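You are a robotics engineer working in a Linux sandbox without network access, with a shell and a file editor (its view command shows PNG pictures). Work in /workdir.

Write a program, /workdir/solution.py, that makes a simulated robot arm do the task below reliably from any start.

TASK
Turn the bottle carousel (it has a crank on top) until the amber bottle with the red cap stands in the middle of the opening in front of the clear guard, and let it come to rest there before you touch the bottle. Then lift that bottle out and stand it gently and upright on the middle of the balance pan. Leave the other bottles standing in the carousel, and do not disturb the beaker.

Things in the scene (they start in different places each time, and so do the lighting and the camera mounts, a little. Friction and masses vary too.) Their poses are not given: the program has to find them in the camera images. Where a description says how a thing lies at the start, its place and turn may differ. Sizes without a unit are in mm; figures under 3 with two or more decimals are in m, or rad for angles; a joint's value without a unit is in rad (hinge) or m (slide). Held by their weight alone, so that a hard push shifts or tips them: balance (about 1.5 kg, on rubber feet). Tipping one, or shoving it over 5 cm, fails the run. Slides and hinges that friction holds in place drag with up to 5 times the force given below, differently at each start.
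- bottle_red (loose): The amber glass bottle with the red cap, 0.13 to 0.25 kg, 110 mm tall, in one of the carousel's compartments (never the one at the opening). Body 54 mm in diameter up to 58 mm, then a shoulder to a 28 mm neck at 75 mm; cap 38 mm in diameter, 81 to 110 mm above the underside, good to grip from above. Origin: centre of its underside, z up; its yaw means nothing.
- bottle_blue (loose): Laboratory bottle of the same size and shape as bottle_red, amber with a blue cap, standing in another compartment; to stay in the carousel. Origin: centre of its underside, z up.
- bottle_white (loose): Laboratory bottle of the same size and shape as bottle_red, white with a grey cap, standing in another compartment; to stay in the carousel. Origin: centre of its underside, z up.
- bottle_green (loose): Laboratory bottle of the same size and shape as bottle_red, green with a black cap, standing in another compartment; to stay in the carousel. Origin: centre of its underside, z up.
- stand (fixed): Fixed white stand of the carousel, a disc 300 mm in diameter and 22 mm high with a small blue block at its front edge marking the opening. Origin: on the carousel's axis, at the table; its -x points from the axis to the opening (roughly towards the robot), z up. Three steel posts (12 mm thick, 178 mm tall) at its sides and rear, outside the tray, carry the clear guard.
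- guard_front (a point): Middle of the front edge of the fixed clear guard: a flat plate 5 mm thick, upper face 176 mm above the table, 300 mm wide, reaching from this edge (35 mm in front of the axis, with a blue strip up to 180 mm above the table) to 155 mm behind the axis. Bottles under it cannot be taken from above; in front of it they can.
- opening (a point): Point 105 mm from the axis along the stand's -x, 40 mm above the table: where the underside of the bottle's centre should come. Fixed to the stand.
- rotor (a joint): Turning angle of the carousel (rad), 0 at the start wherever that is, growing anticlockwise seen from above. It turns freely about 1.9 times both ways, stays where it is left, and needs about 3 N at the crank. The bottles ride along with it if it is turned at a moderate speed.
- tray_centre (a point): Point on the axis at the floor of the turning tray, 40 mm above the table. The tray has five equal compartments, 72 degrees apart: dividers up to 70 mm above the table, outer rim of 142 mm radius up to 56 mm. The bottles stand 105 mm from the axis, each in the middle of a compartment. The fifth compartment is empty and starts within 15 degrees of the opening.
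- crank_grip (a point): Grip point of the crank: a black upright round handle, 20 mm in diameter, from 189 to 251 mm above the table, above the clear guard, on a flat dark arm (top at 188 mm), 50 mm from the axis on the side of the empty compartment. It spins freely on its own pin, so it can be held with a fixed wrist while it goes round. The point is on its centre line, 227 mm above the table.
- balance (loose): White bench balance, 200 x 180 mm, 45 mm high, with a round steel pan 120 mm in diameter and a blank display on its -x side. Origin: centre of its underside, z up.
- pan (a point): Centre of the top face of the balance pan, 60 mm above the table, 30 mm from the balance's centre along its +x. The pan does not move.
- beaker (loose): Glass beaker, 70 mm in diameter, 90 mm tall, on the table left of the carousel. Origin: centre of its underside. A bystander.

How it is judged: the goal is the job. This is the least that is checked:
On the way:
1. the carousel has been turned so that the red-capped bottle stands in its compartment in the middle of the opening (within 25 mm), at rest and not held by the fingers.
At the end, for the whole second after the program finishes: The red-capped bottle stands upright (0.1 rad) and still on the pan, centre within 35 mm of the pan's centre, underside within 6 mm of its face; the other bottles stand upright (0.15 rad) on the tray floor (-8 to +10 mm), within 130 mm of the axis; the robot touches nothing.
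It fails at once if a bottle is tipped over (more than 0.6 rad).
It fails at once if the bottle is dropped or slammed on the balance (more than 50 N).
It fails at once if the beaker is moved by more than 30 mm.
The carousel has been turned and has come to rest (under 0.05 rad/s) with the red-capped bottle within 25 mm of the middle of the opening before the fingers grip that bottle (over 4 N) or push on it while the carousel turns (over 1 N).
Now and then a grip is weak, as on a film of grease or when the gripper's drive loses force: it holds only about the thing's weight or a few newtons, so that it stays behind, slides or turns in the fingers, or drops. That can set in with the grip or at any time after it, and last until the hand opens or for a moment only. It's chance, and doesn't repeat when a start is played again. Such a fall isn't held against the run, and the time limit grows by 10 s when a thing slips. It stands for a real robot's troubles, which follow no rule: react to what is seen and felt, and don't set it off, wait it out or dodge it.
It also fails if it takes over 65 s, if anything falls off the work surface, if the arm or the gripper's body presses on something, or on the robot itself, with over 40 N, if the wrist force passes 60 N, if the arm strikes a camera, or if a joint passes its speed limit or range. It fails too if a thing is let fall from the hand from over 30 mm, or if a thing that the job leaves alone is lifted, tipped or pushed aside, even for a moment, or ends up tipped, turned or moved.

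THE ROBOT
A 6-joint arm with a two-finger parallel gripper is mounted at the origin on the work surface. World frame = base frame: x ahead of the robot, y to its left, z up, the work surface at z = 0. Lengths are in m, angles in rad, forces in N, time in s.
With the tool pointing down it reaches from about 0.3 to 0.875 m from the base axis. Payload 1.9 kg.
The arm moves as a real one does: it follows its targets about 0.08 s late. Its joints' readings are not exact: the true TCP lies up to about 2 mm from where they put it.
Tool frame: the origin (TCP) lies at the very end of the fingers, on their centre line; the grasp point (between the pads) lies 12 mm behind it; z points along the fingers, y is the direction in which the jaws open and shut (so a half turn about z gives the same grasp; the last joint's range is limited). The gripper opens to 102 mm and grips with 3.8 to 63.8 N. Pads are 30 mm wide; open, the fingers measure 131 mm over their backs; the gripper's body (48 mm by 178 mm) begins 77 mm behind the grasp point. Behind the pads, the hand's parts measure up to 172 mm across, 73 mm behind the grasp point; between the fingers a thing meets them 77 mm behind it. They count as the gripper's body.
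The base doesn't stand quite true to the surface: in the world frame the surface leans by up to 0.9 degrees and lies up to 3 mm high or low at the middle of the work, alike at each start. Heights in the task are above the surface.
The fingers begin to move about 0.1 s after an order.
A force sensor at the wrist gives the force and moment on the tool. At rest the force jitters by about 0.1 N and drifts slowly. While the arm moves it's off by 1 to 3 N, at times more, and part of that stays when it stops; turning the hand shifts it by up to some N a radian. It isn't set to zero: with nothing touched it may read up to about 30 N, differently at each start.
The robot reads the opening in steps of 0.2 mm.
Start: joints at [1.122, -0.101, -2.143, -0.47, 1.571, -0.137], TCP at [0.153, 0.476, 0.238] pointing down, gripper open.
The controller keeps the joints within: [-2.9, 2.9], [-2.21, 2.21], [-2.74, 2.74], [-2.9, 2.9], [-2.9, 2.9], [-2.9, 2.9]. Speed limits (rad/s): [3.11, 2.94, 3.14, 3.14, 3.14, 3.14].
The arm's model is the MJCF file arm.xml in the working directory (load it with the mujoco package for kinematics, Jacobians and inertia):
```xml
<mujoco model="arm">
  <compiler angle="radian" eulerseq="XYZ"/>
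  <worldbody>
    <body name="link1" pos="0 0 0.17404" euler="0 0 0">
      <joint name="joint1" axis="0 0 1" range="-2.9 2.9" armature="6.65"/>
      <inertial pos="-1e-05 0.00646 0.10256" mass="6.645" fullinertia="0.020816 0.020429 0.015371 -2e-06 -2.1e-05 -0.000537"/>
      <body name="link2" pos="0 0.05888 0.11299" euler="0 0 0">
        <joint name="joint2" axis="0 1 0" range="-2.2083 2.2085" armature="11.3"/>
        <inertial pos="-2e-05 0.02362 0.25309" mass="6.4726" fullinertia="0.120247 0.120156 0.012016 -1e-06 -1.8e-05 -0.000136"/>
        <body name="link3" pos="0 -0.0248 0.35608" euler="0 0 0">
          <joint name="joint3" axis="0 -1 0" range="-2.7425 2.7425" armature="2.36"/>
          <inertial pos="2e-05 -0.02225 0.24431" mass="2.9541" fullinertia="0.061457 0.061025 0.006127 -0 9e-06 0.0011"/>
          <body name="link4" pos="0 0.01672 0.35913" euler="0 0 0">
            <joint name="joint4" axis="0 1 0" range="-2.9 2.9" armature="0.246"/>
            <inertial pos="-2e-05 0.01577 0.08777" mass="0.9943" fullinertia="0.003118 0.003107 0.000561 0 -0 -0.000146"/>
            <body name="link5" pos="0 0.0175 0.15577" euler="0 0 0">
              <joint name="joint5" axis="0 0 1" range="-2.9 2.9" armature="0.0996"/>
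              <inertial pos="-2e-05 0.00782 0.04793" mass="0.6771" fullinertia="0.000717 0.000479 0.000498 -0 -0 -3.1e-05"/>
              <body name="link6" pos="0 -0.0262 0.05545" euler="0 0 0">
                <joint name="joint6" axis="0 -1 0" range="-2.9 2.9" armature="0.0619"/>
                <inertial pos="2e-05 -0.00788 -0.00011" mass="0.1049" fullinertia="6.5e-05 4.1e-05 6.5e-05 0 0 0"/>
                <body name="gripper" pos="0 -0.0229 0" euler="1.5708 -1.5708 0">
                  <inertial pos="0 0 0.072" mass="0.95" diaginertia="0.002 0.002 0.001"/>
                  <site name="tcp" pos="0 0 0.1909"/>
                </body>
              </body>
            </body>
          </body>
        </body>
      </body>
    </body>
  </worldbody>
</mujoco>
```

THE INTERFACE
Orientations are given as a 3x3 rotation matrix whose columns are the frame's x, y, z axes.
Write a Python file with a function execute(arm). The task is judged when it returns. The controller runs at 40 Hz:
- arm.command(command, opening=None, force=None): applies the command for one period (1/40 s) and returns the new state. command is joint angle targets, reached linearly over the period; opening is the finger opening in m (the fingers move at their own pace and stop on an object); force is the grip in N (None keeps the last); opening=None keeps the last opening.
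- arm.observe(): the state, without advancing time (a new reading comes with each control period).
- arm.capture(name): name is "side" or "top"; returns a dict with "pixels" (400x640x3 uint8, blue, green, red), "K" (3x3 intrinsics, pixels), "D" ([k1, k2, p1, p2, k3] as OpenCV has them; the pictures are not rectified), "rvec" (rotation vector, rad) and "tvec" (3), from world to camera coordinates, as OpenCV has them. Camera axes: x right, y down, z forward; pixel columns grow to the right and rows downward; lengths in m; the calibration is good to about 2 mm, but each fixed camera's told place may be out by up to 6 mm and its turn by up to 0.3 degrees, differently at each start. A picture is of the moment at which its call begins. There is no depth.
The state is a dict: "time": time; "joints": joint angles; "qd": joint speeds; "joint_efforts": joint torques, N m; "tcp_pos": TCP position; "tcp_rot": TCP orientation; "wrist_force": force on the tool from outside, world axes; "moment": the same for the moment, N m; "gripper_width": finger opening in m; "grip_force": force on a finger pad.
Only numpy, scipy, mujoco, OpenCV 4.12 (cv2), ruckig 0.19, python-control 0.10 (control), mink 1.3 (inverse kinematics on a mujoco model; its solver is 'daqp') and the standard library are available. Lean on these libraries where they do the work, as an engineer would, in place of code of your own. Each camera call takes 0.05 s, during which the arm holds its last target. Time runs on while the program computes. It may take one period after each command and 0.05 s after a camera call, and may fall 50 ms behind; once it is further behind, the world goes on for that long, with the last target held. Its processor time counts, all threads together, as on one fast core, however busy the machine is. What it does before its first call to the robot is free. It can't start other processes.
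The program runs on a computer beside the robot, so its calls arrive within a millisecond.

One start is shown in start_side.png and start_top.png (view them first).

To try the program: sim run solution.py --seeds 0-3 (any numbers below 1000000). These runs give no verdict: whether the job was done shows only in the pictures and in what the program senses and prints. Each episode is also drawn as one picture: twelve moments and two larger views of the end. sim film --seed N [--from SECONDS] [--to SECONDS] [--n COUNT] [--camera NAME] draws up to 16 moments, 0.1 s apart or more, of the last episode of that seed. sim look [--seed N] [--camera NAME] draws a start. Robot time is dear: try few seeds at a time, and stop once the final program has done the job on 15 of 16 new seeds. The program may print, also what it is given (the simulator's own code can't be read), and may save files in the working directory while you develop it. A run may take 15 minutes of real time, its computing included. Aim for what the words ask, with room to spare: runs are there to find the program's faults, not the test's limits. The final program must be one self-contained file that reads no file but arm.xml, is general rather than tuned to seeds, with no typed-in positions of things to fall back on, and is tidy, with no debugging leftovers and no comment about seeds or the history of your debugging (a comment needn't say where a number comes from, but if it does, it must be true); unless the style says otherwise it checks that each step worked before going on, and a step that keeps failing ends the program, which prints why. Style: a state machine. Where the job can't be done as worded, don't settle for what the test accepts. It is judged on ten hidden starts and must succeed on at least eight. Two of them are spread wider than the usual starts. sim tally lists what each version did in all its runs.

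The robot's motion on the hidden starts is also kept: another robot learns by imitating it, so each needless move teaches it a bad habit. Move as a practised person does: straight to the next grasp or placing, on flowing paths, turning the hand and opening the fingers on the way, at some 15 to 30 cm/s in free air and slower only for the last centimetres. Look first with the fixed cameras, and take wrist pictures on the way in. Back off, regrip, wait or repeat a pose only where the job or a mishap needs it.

View /workdir/start_side.png

View /workdir/start_top.png

```bash
cd /workdir; ls -la; cat arm.xml | head -5; sim --help; sim run --help; nproc; python -V
```

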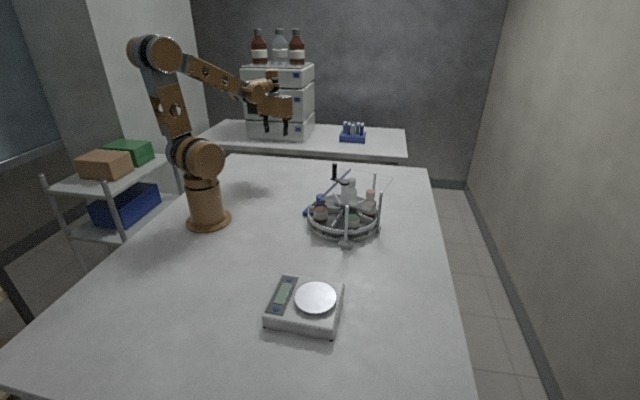

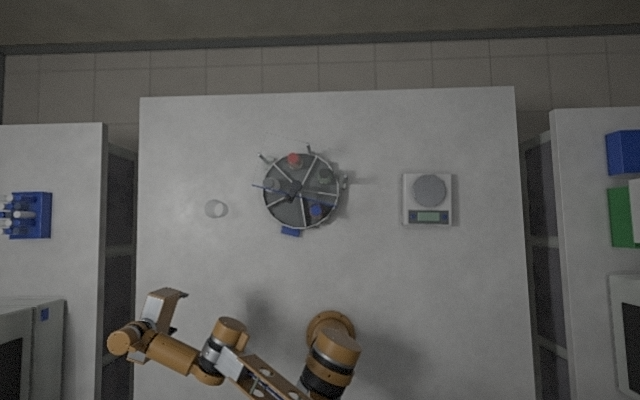

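```text
total 664
drwxr-xr-x  3 agent agent   4096 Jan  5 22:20 .
drwxr-xr-x 23 root  root    4096 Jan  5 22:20 ..
-rw-r--r--  1 agent agent   2091 Jan  1  1970 arm.xml
drwxr-xr-x  2 agent agent   4096 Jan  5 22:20 pics
-rw-r--r--  1 agent agent 332059 Jan  1  1970 start_side.png
-rw-r--r--  1 agent agent 326923 Jan  1  1970 start_top.png
<mujoco model="arm">
  <compiler angle="radian" eulerseq="XYZ"/>
  <worldbody>
    <body name="link1" pos="0 0 0.17404" euler="0 0 0">
      <joint name="joint1" axis="0 0 1" range="-2.9 2.9" armature="6.65"/>
usage: sim [-h] {run,look,film,tally} ...

positional arguments:
  {run,look,film,tally}

options:
  -h, --help            show this help message and exit
usage: sim run [-h] [--seeds SEEDS] [--film] program

positional arguments:
  program

options:
  -h, --help     show this help message and exit
  --seeds SEEDS
  --film
4
Python 3.13.15
```

```bash
cd /workdir; mkdir -p data dev; cat > dev/grab.py <<'E'
import pickle, numpy as np, os, time
def execute(arm):
    s=arm.observe()
    d={'state':s,'top':[arm.capture('top') for _ in range(4)],'side':[arm.capture('side') for _ in range(4)]}
    n=len([f for f in os.listdir('/workdir/data') if f.startswith('g')])
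    fn='/workdir/data/g%d.pkl'%time.time_ns()
    pickle.dump(d,open(fn,'wb'))
    print(fn)
    if n==0:
        print(s)
    for c in('top','side'): print({k:np.round(v,4).tolist() for k,v in d[c][0].items() if k!='pixels'})
E
time sim run dev/grab.py --seeds 0-3; ls data pics; sim look --help; sim film --help
```

```text
seed 0: ran (1.7 s)
  peaks (forces smoothed over 0.04 s; joint_speed as a share of its limit): {'wrist_N': 0.02, 'joint_speed': 0.0}
  printed:
    /workdir/data/g1799187667285570181.pkl
    {'K': [[346.7056, 0.0, 324.1526], [0.0, 346.7056, 199.0095], [0.0, 0.0, 1.0]], 'D': [0.0044, 0.0, 0.0, 0.0, 0.0], 'rvec': [2.161, -2.177, 0.1112], 'tvec': [-0.018, 0.5352, 1.2816]}
    {'K': [[318.3295, 0.0, 325.6441], [0.0, 318.3295, 197.8433], [0.0, 0.0, 1.0]], 'D': [-0.0407, 0.0, 0.0, 0.0, 0.0], 'rvec': [2.0668, 0.1622, -0.0747], 'tvec': [-0.5177, 0.0788, 1.292]}
seed 1: ran (1.7 s)
  peaks (forces smoothed over 0.04 s; joint_speed as a share of its limit): {'wrist_N': 0.02, 'joint_speed': 0.0}
  printed:
    /workdir/data/g1799187667281258226.pkl
    {'K': [[346.7056, 0.0, 324.1526], [0.0, 346.7056, 199.0095], [0.0, 0.0, 1.0]], 'D': [0.0044, 0.0, 0.0, 0.0, 0.0], 'rvec': [2.1401, -2.1841, 0.1162], 'tvec': [0.004, 0.5316, 1.2995]}
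    {'K': [[318.3295, 0.0, 325.6441], [0.0, 318.3295, 197.8433], [0.0, 0.0, 1.0]], 'D': [-0.0407, 0.0, 0.0, 0.0, 0.0], 'rvec': [2.0843, 0.1249, -0.0981], 'tvec': [-0.5142, 0.0994, 1.2885]}
seed 2: ran (1.7 s)
  peaks (forces smoothed over 0.04 s; joint_speed as a share of its limit): {'wrist_N': 0.02, 'joint_speed': 0.0}
  printed:
    /workdir/data/g1799187667114584723.pkl
    {'K': [[346.7056, 0.0, 324.1526], [0.0, 346.7056, 199.0095], [0.0, 0.0, 1.0]], 'D': [0.0044, 0.0, 0.0, 0.0, 0.0], 'rvec': [2.1939, -2.1598, 0.1412], 'tvec': [-0.031, 0.5376, 1.3056]}
    {'K': [[318.3295, 0.0, 325.6441], [0.0, 318.3295, 197.8433], [0.0, 0.0, 1.0]], 'D': [-0.0407, 0.0, 0.0, 0.0, 0.0], 'rvec': [2.1081, 0.1596, -0.0633], 'tvec': [-0.5273, 0.0662, 1.2926]}
seed 3: ran (1.7 s)
  peaks (forces smoothed over 0.04 s; joint_speed as a share of its limit): {'wrist_N': 0.02, 'joint_speed': 0.0}
  printed:
    /workdir/data/g1799187666931206101.pkl
    {'time': 0.0, 'joints': array([ 1.1220056 , -0.1012778 , -2.14341536, -0.46979363,  1.57082482,
           -0.13700047]), 'qd': array([-0.00096076,  0.00109816,  0.00024318,  0.00072557, -0.00057416,
           -0.0007976 ]), 'joint_efforts': array([ 1.07624825e-01, -1.88412333e+01,  1.92328387e+01, -4.48551283e+00,
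            1.41581364e-02, -5.02949300e-03]), 'tcp_pos': array([0.15314699, 0.47545358, 0.23788442]), 'tcp_rot': array([[ 3.06762556e-01,  9.51785821e-01, -6.97140642e-04],
           [ 9.51784847e-01, -3.06763255e-01, -1.38198448e-03],
           [-1.52921037e-03, -2.39586807e-04, -9.99998802e-01]]), 'wrist_force': array([ 6.52263464, -0.05541003,  0.55213047]), 'moment': array([-0.00047483, -0.08530243, -0.04361114]), 'grip_force': 0.0, 'gripper_width': 0.102044}
    {'K': [[346.7056, 0.0, 324.1526], [0.0, 346.7056, 199.0095], [0.0, 0.0, 1.0]], 'D': [0.0044, 0.0, 0.0, 0.0, 0.0], 'rvec': [2.2015, -2.1513, 0.0732], 'tvec': [-0.0067, 0.5125, 1.321]}
    {'K': [[318.3295, 0.0, 325.6441], [0.0, 318.3295, 197.8433], [0.0, 0.0, 1.0]], 'D': [-0.0407, 0.0, 0.0, 0.0, 0.0], 'rvec': [2.074, 0.1585, -0.0724], 'tvec': [-0.5046, 0.0845, 1.2682]}
4 run
data:
g1799187666931206101.pkl
g1799187667114584723.pkl
g1799187667281258226.pkl
g1799187667285570181.pkl

pics:
usage: sim look [-h] [--seed SEED] [--camera CAMERA]

options:
  -h, --help       show this help message and exit
  --seed SEED
  --camera CAMERA
usage: sim film [-h] [--seed SEED] [--from START] [--to STOP] [--n N]
                [--camera CAMERA]

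options:
  -h, --help       show this help message and exit
  --seed SEED
  --from START
  --to STOP
  --n N
  --camera CAMERA

real	0m4.207s
user	0m0.037s
sys	0m0.000s
```

```bash
cd /workdir; mv data/g1799187667285570181.pkl data/s0.pkl; mv data/g1799187667281258226.pkl data/s1.pkl; mv data/g1799187667114584723.pkl data/s2.pkl; mv data/g1799187666931206101.pkl data/s3.pkl
cat > dev/show.py <<'E'
import pickle,numpy as np,cv2
rows=[];rows2=[]
for s in range(4):
    d=pickle.load(open(f'data/s{s}.pkl','rb'))
    t=np.mean([c['pixels'] for c in d['top']],0); sd=np.mean([c['pixels'] for c in d['side']],0)
    print(np.std([c['pixels'] for c in d['top']],0,ddof=1).mean())
    rows.append(cv2.resize(t[110:270,170:490]*1.4,None,fx=5,fy=5,interpolation=cv2.INTER_CUBIC))
    rows2.append(cv2.resize(sd[140:350,230:430]*1.4,None,fx=4.5,fy=4.5,interpolation=cv2.INTER_CUBIC))
cv2.imwrite('dev/a.png',np.vstack(rows[:2]));cv2.imwrite('dev/a2.png',np.vstack(rows[2:]));cv2.imwrite('dev/b.png',np.vstack([np.hstack(rows2[:2]),np.hstack(rows2[2:])]))
E
python dev/show.py
```

View /workdir/dev/a.png

View /workdir/dev/a2.png

View /workdir/dev/b.png

```text
1.866839630014322
1.8796053558699652
1.9840174908856145
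1.98227650724917
[ WARN:0@0.247] global loadsave.cpp:1063 imwrite_ Unsupported depth image for selected encoder is fallbacked to CV_8U.
```

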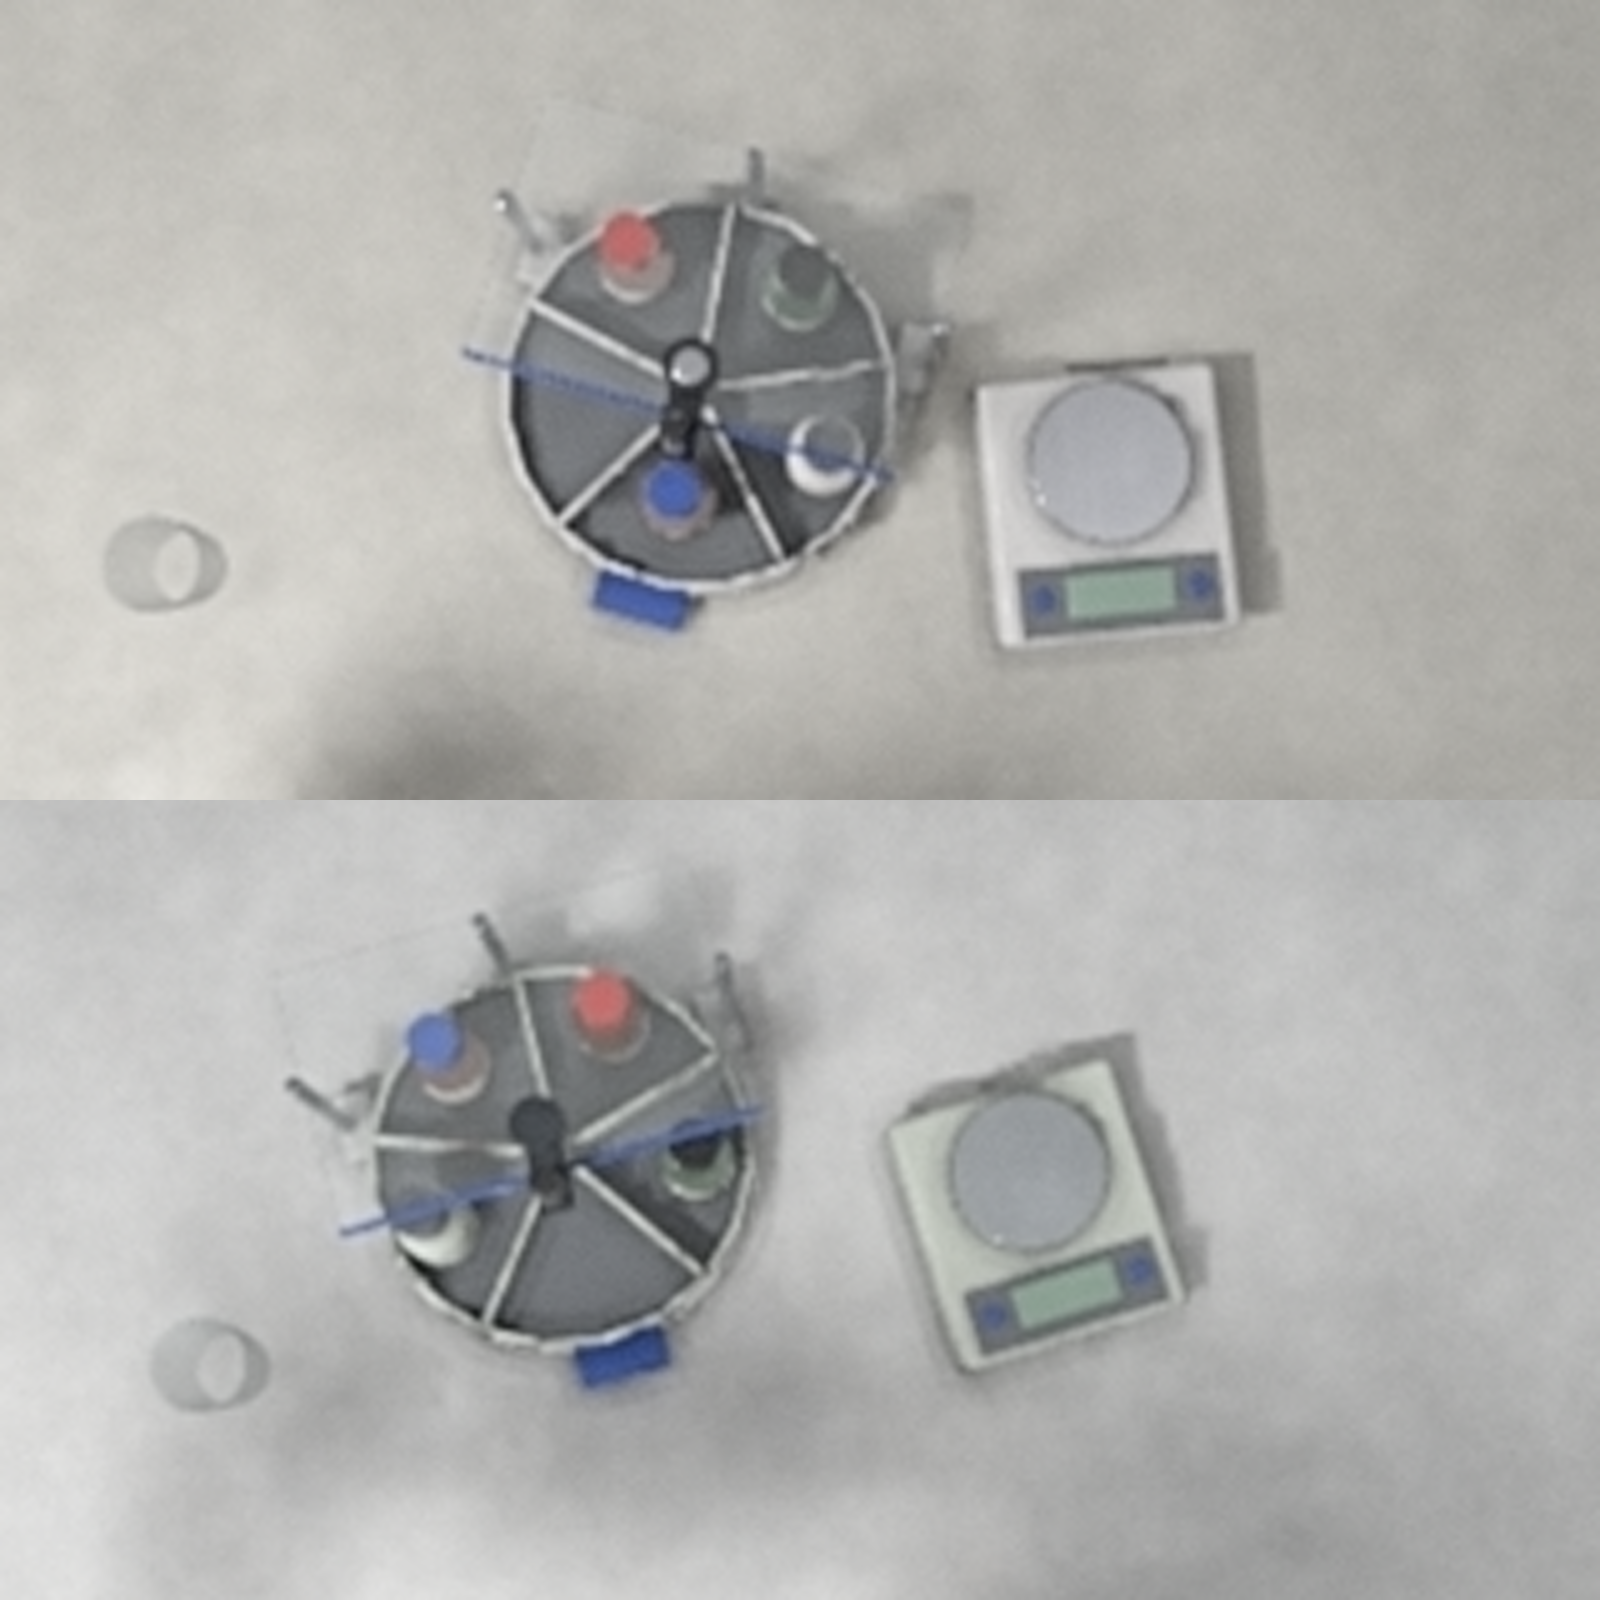

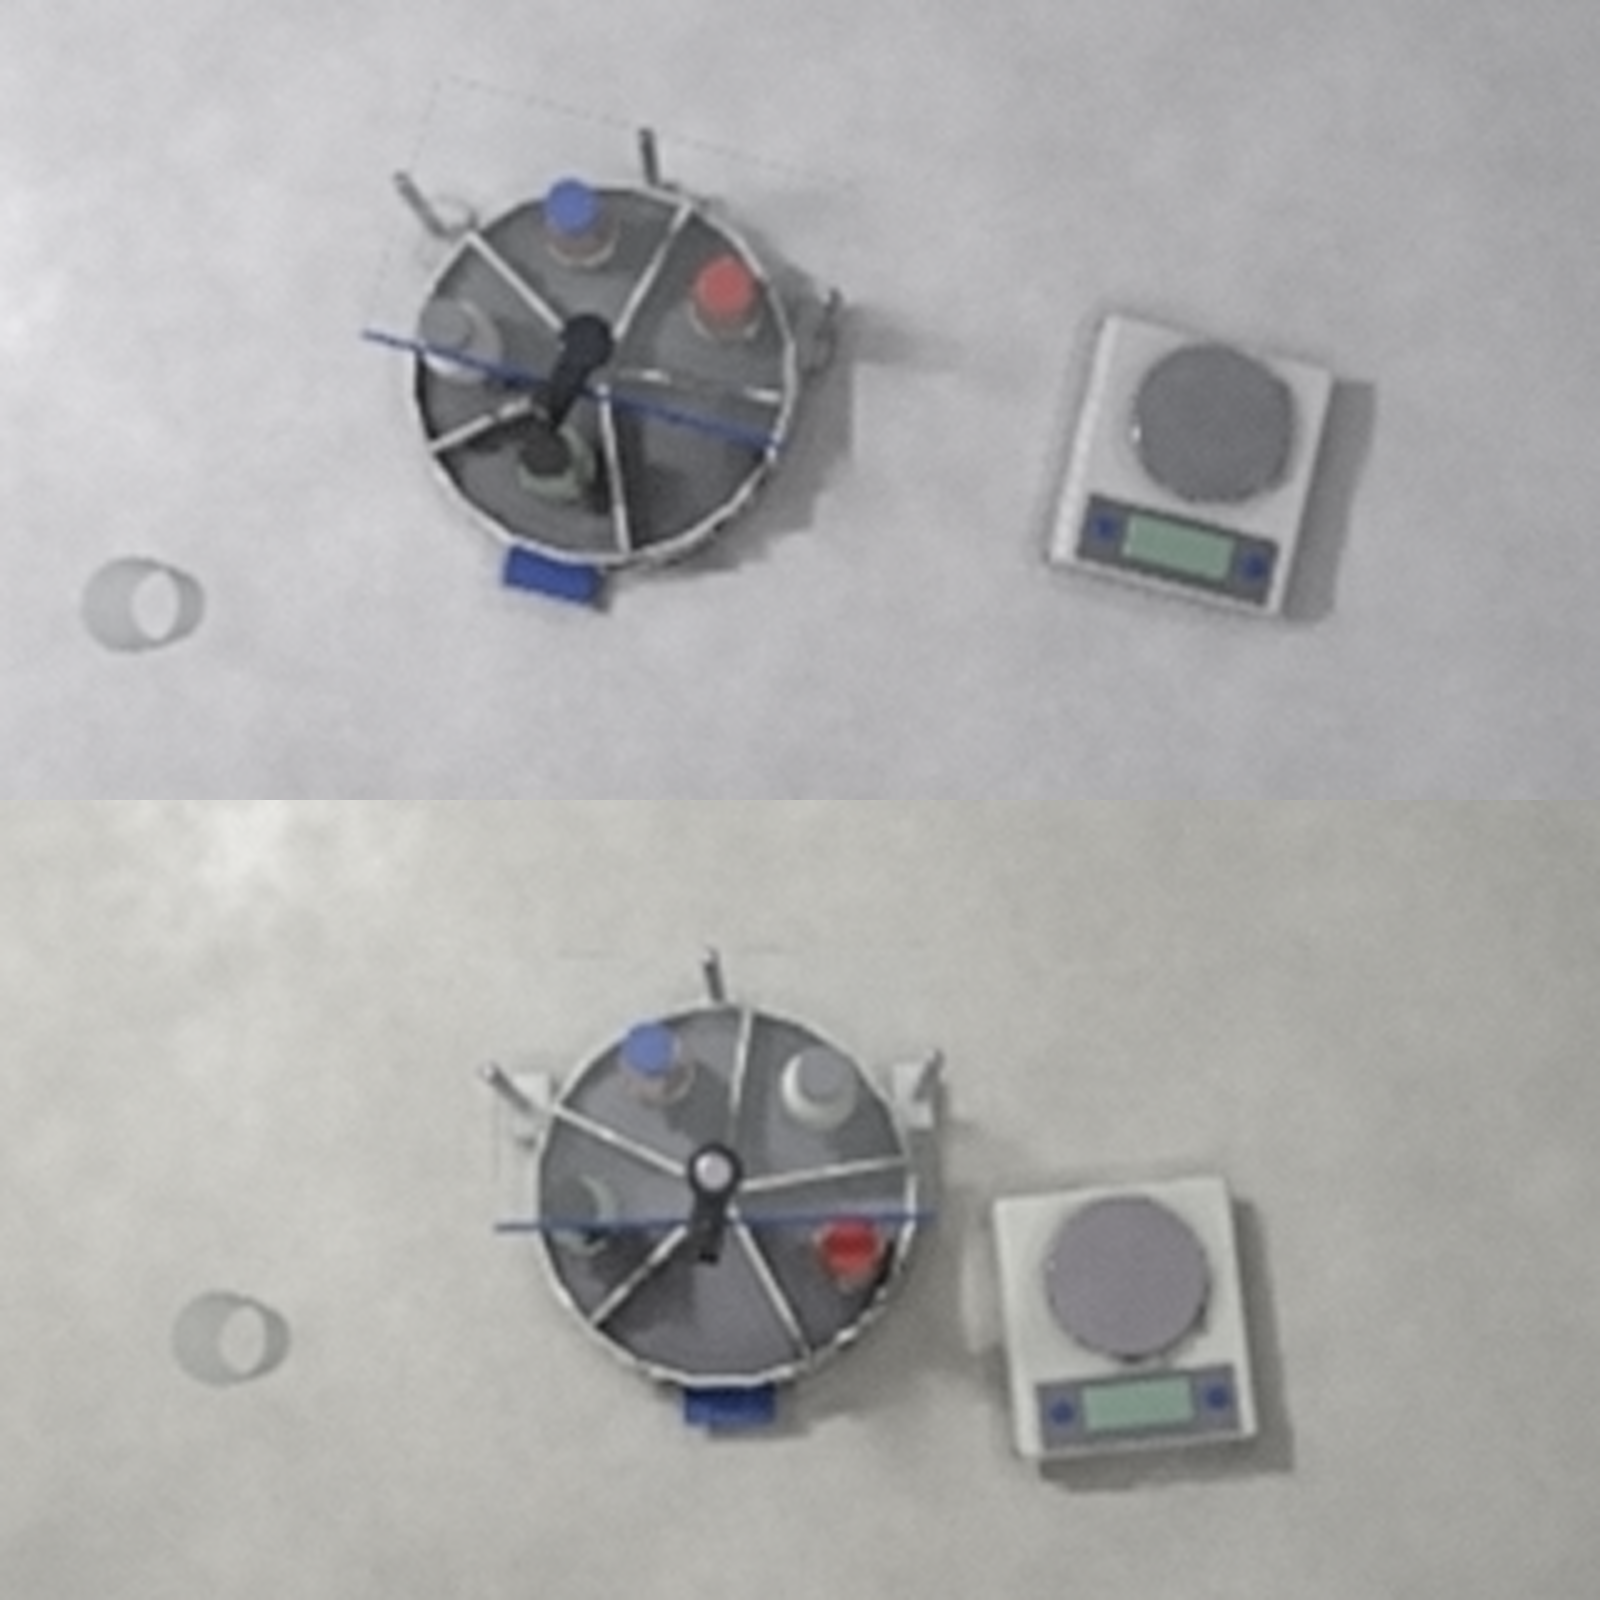

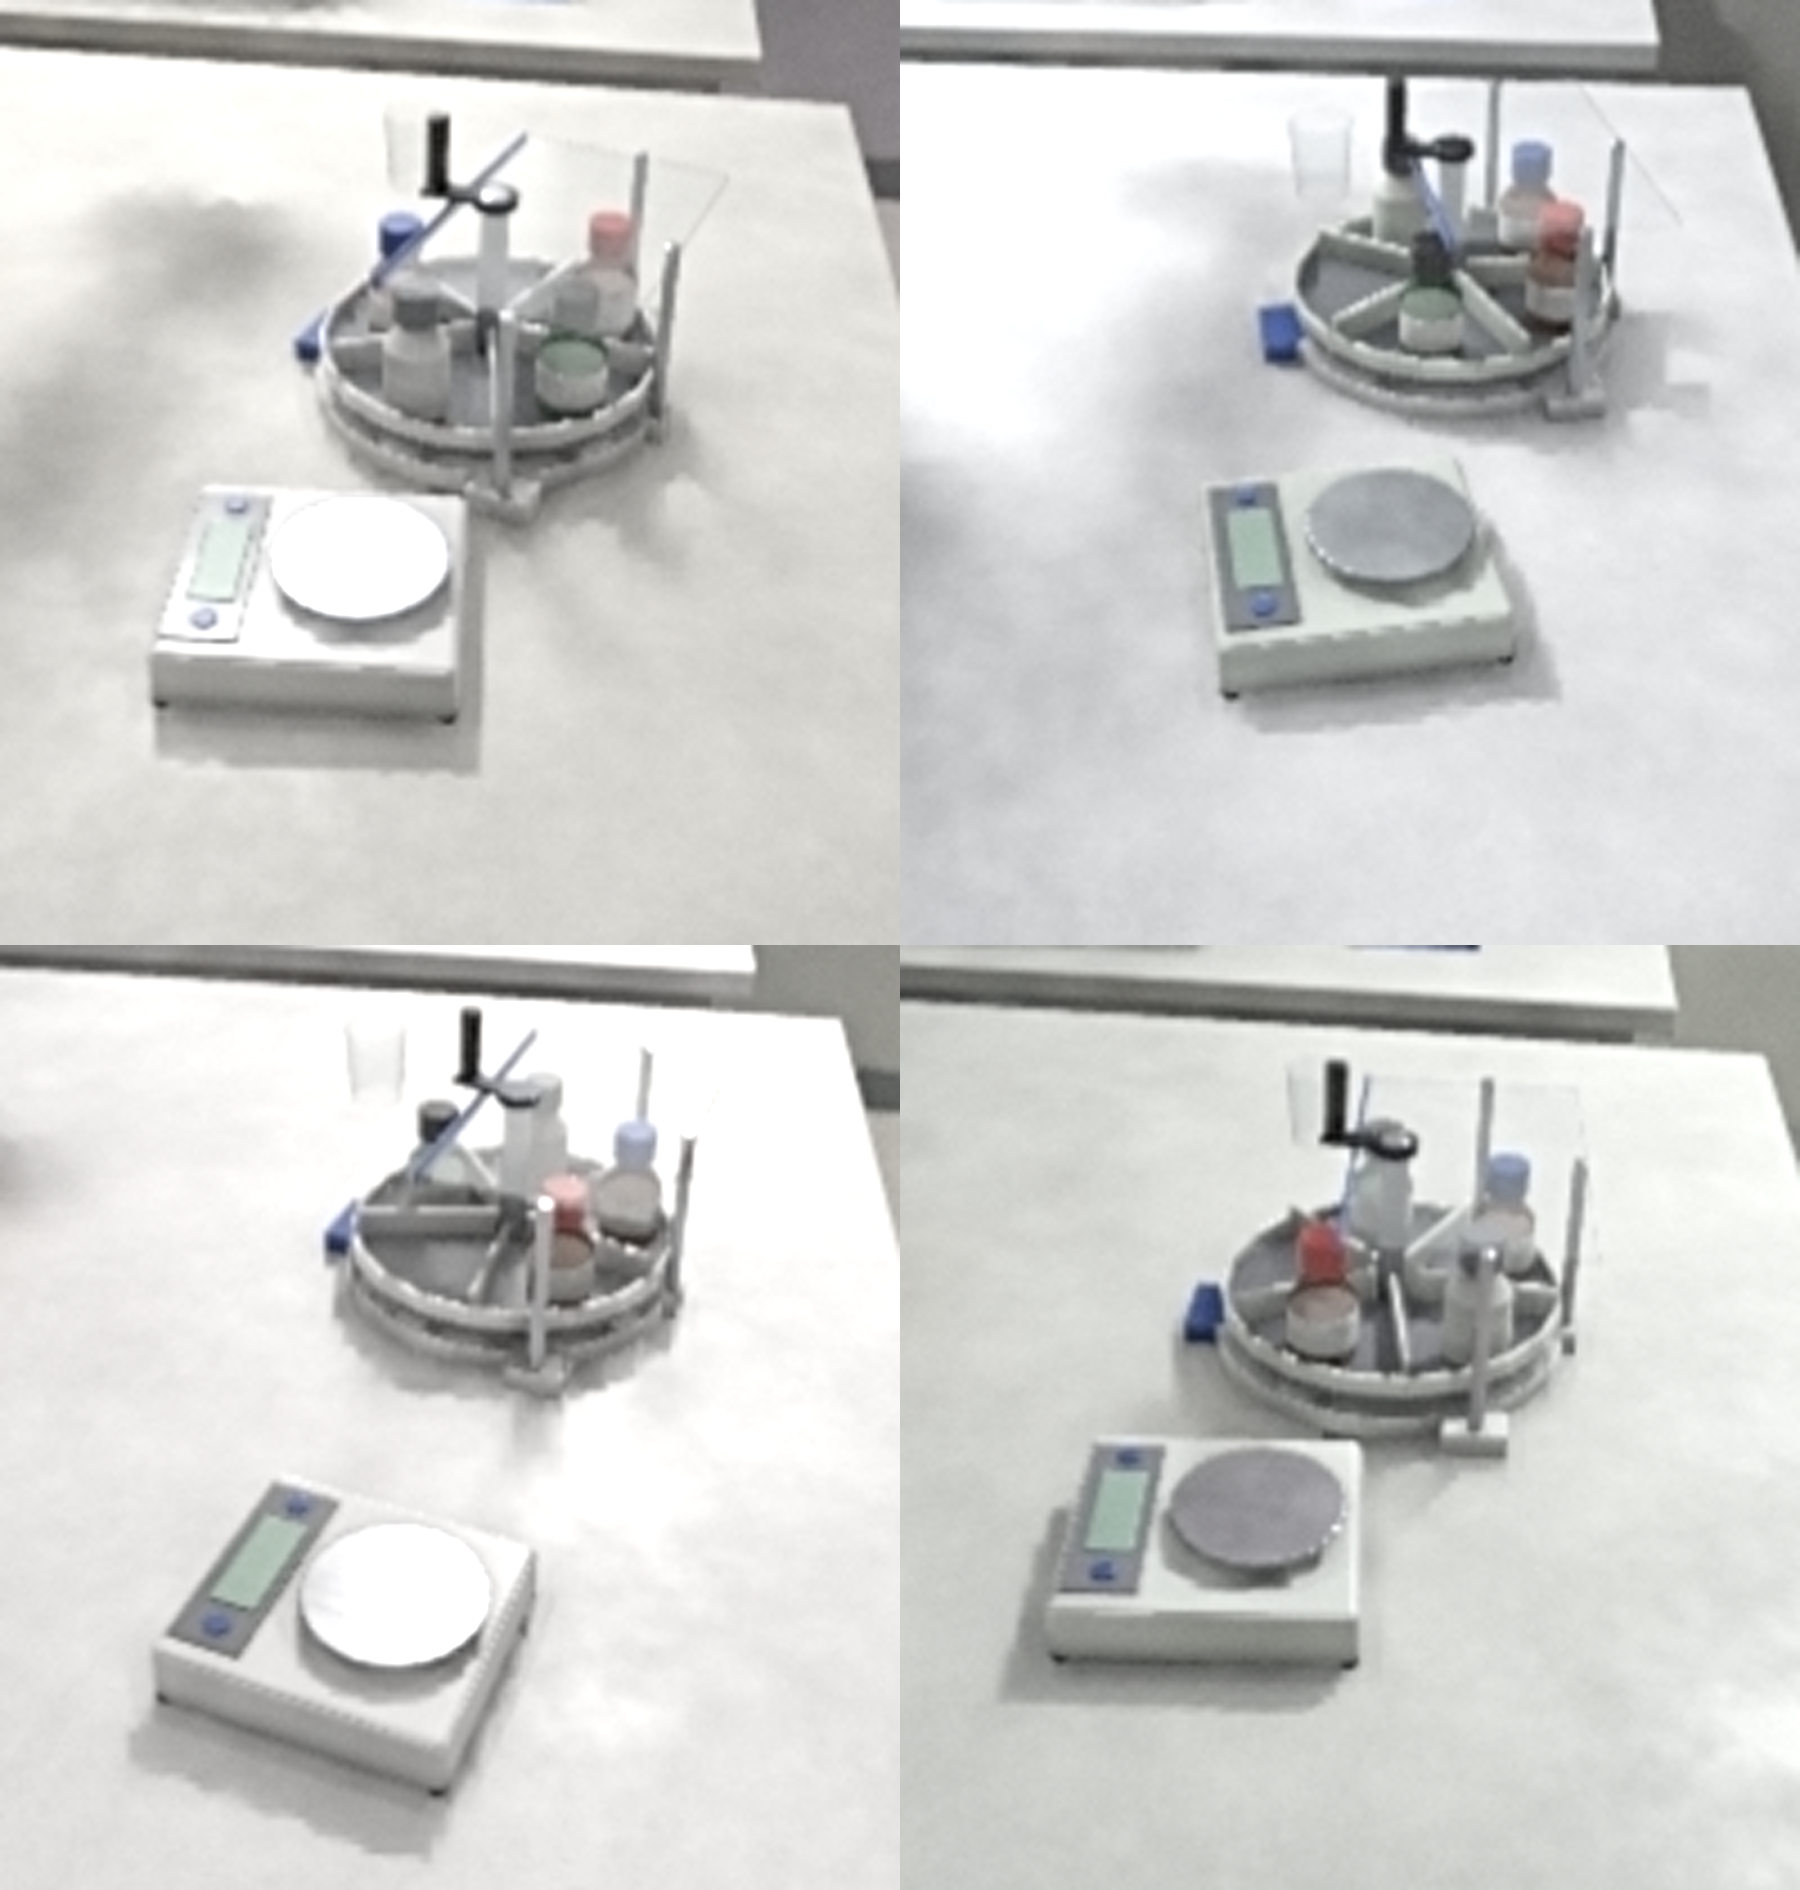

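```bash
cd /workdir; sim look --seed 4 --camera top; sim look --seed 4; ls -la pics; python -c "
import cv2,glob
for f in glob.glob('pics/*'): print(f,cv2.imread(f).shape)"
```

```text
picture: /workdir/pics/look_1.png
picture: /workdir/pics/look_2.png
total 652
drwxr-xr-x 2 agent agent   4096 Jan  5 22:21 .
drwxr-xr-x 5 agent agent   4096 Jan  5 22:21 ..
-rw-r--r-- 1 agent agent 327095 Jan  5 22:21 look_1.png
-rw-r--r-- 1 agent agent 331190 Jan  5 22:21 look_2.png
pics/look_1.png (400, 640, 3)
pics/look_2.png (400, 640, 3)
```

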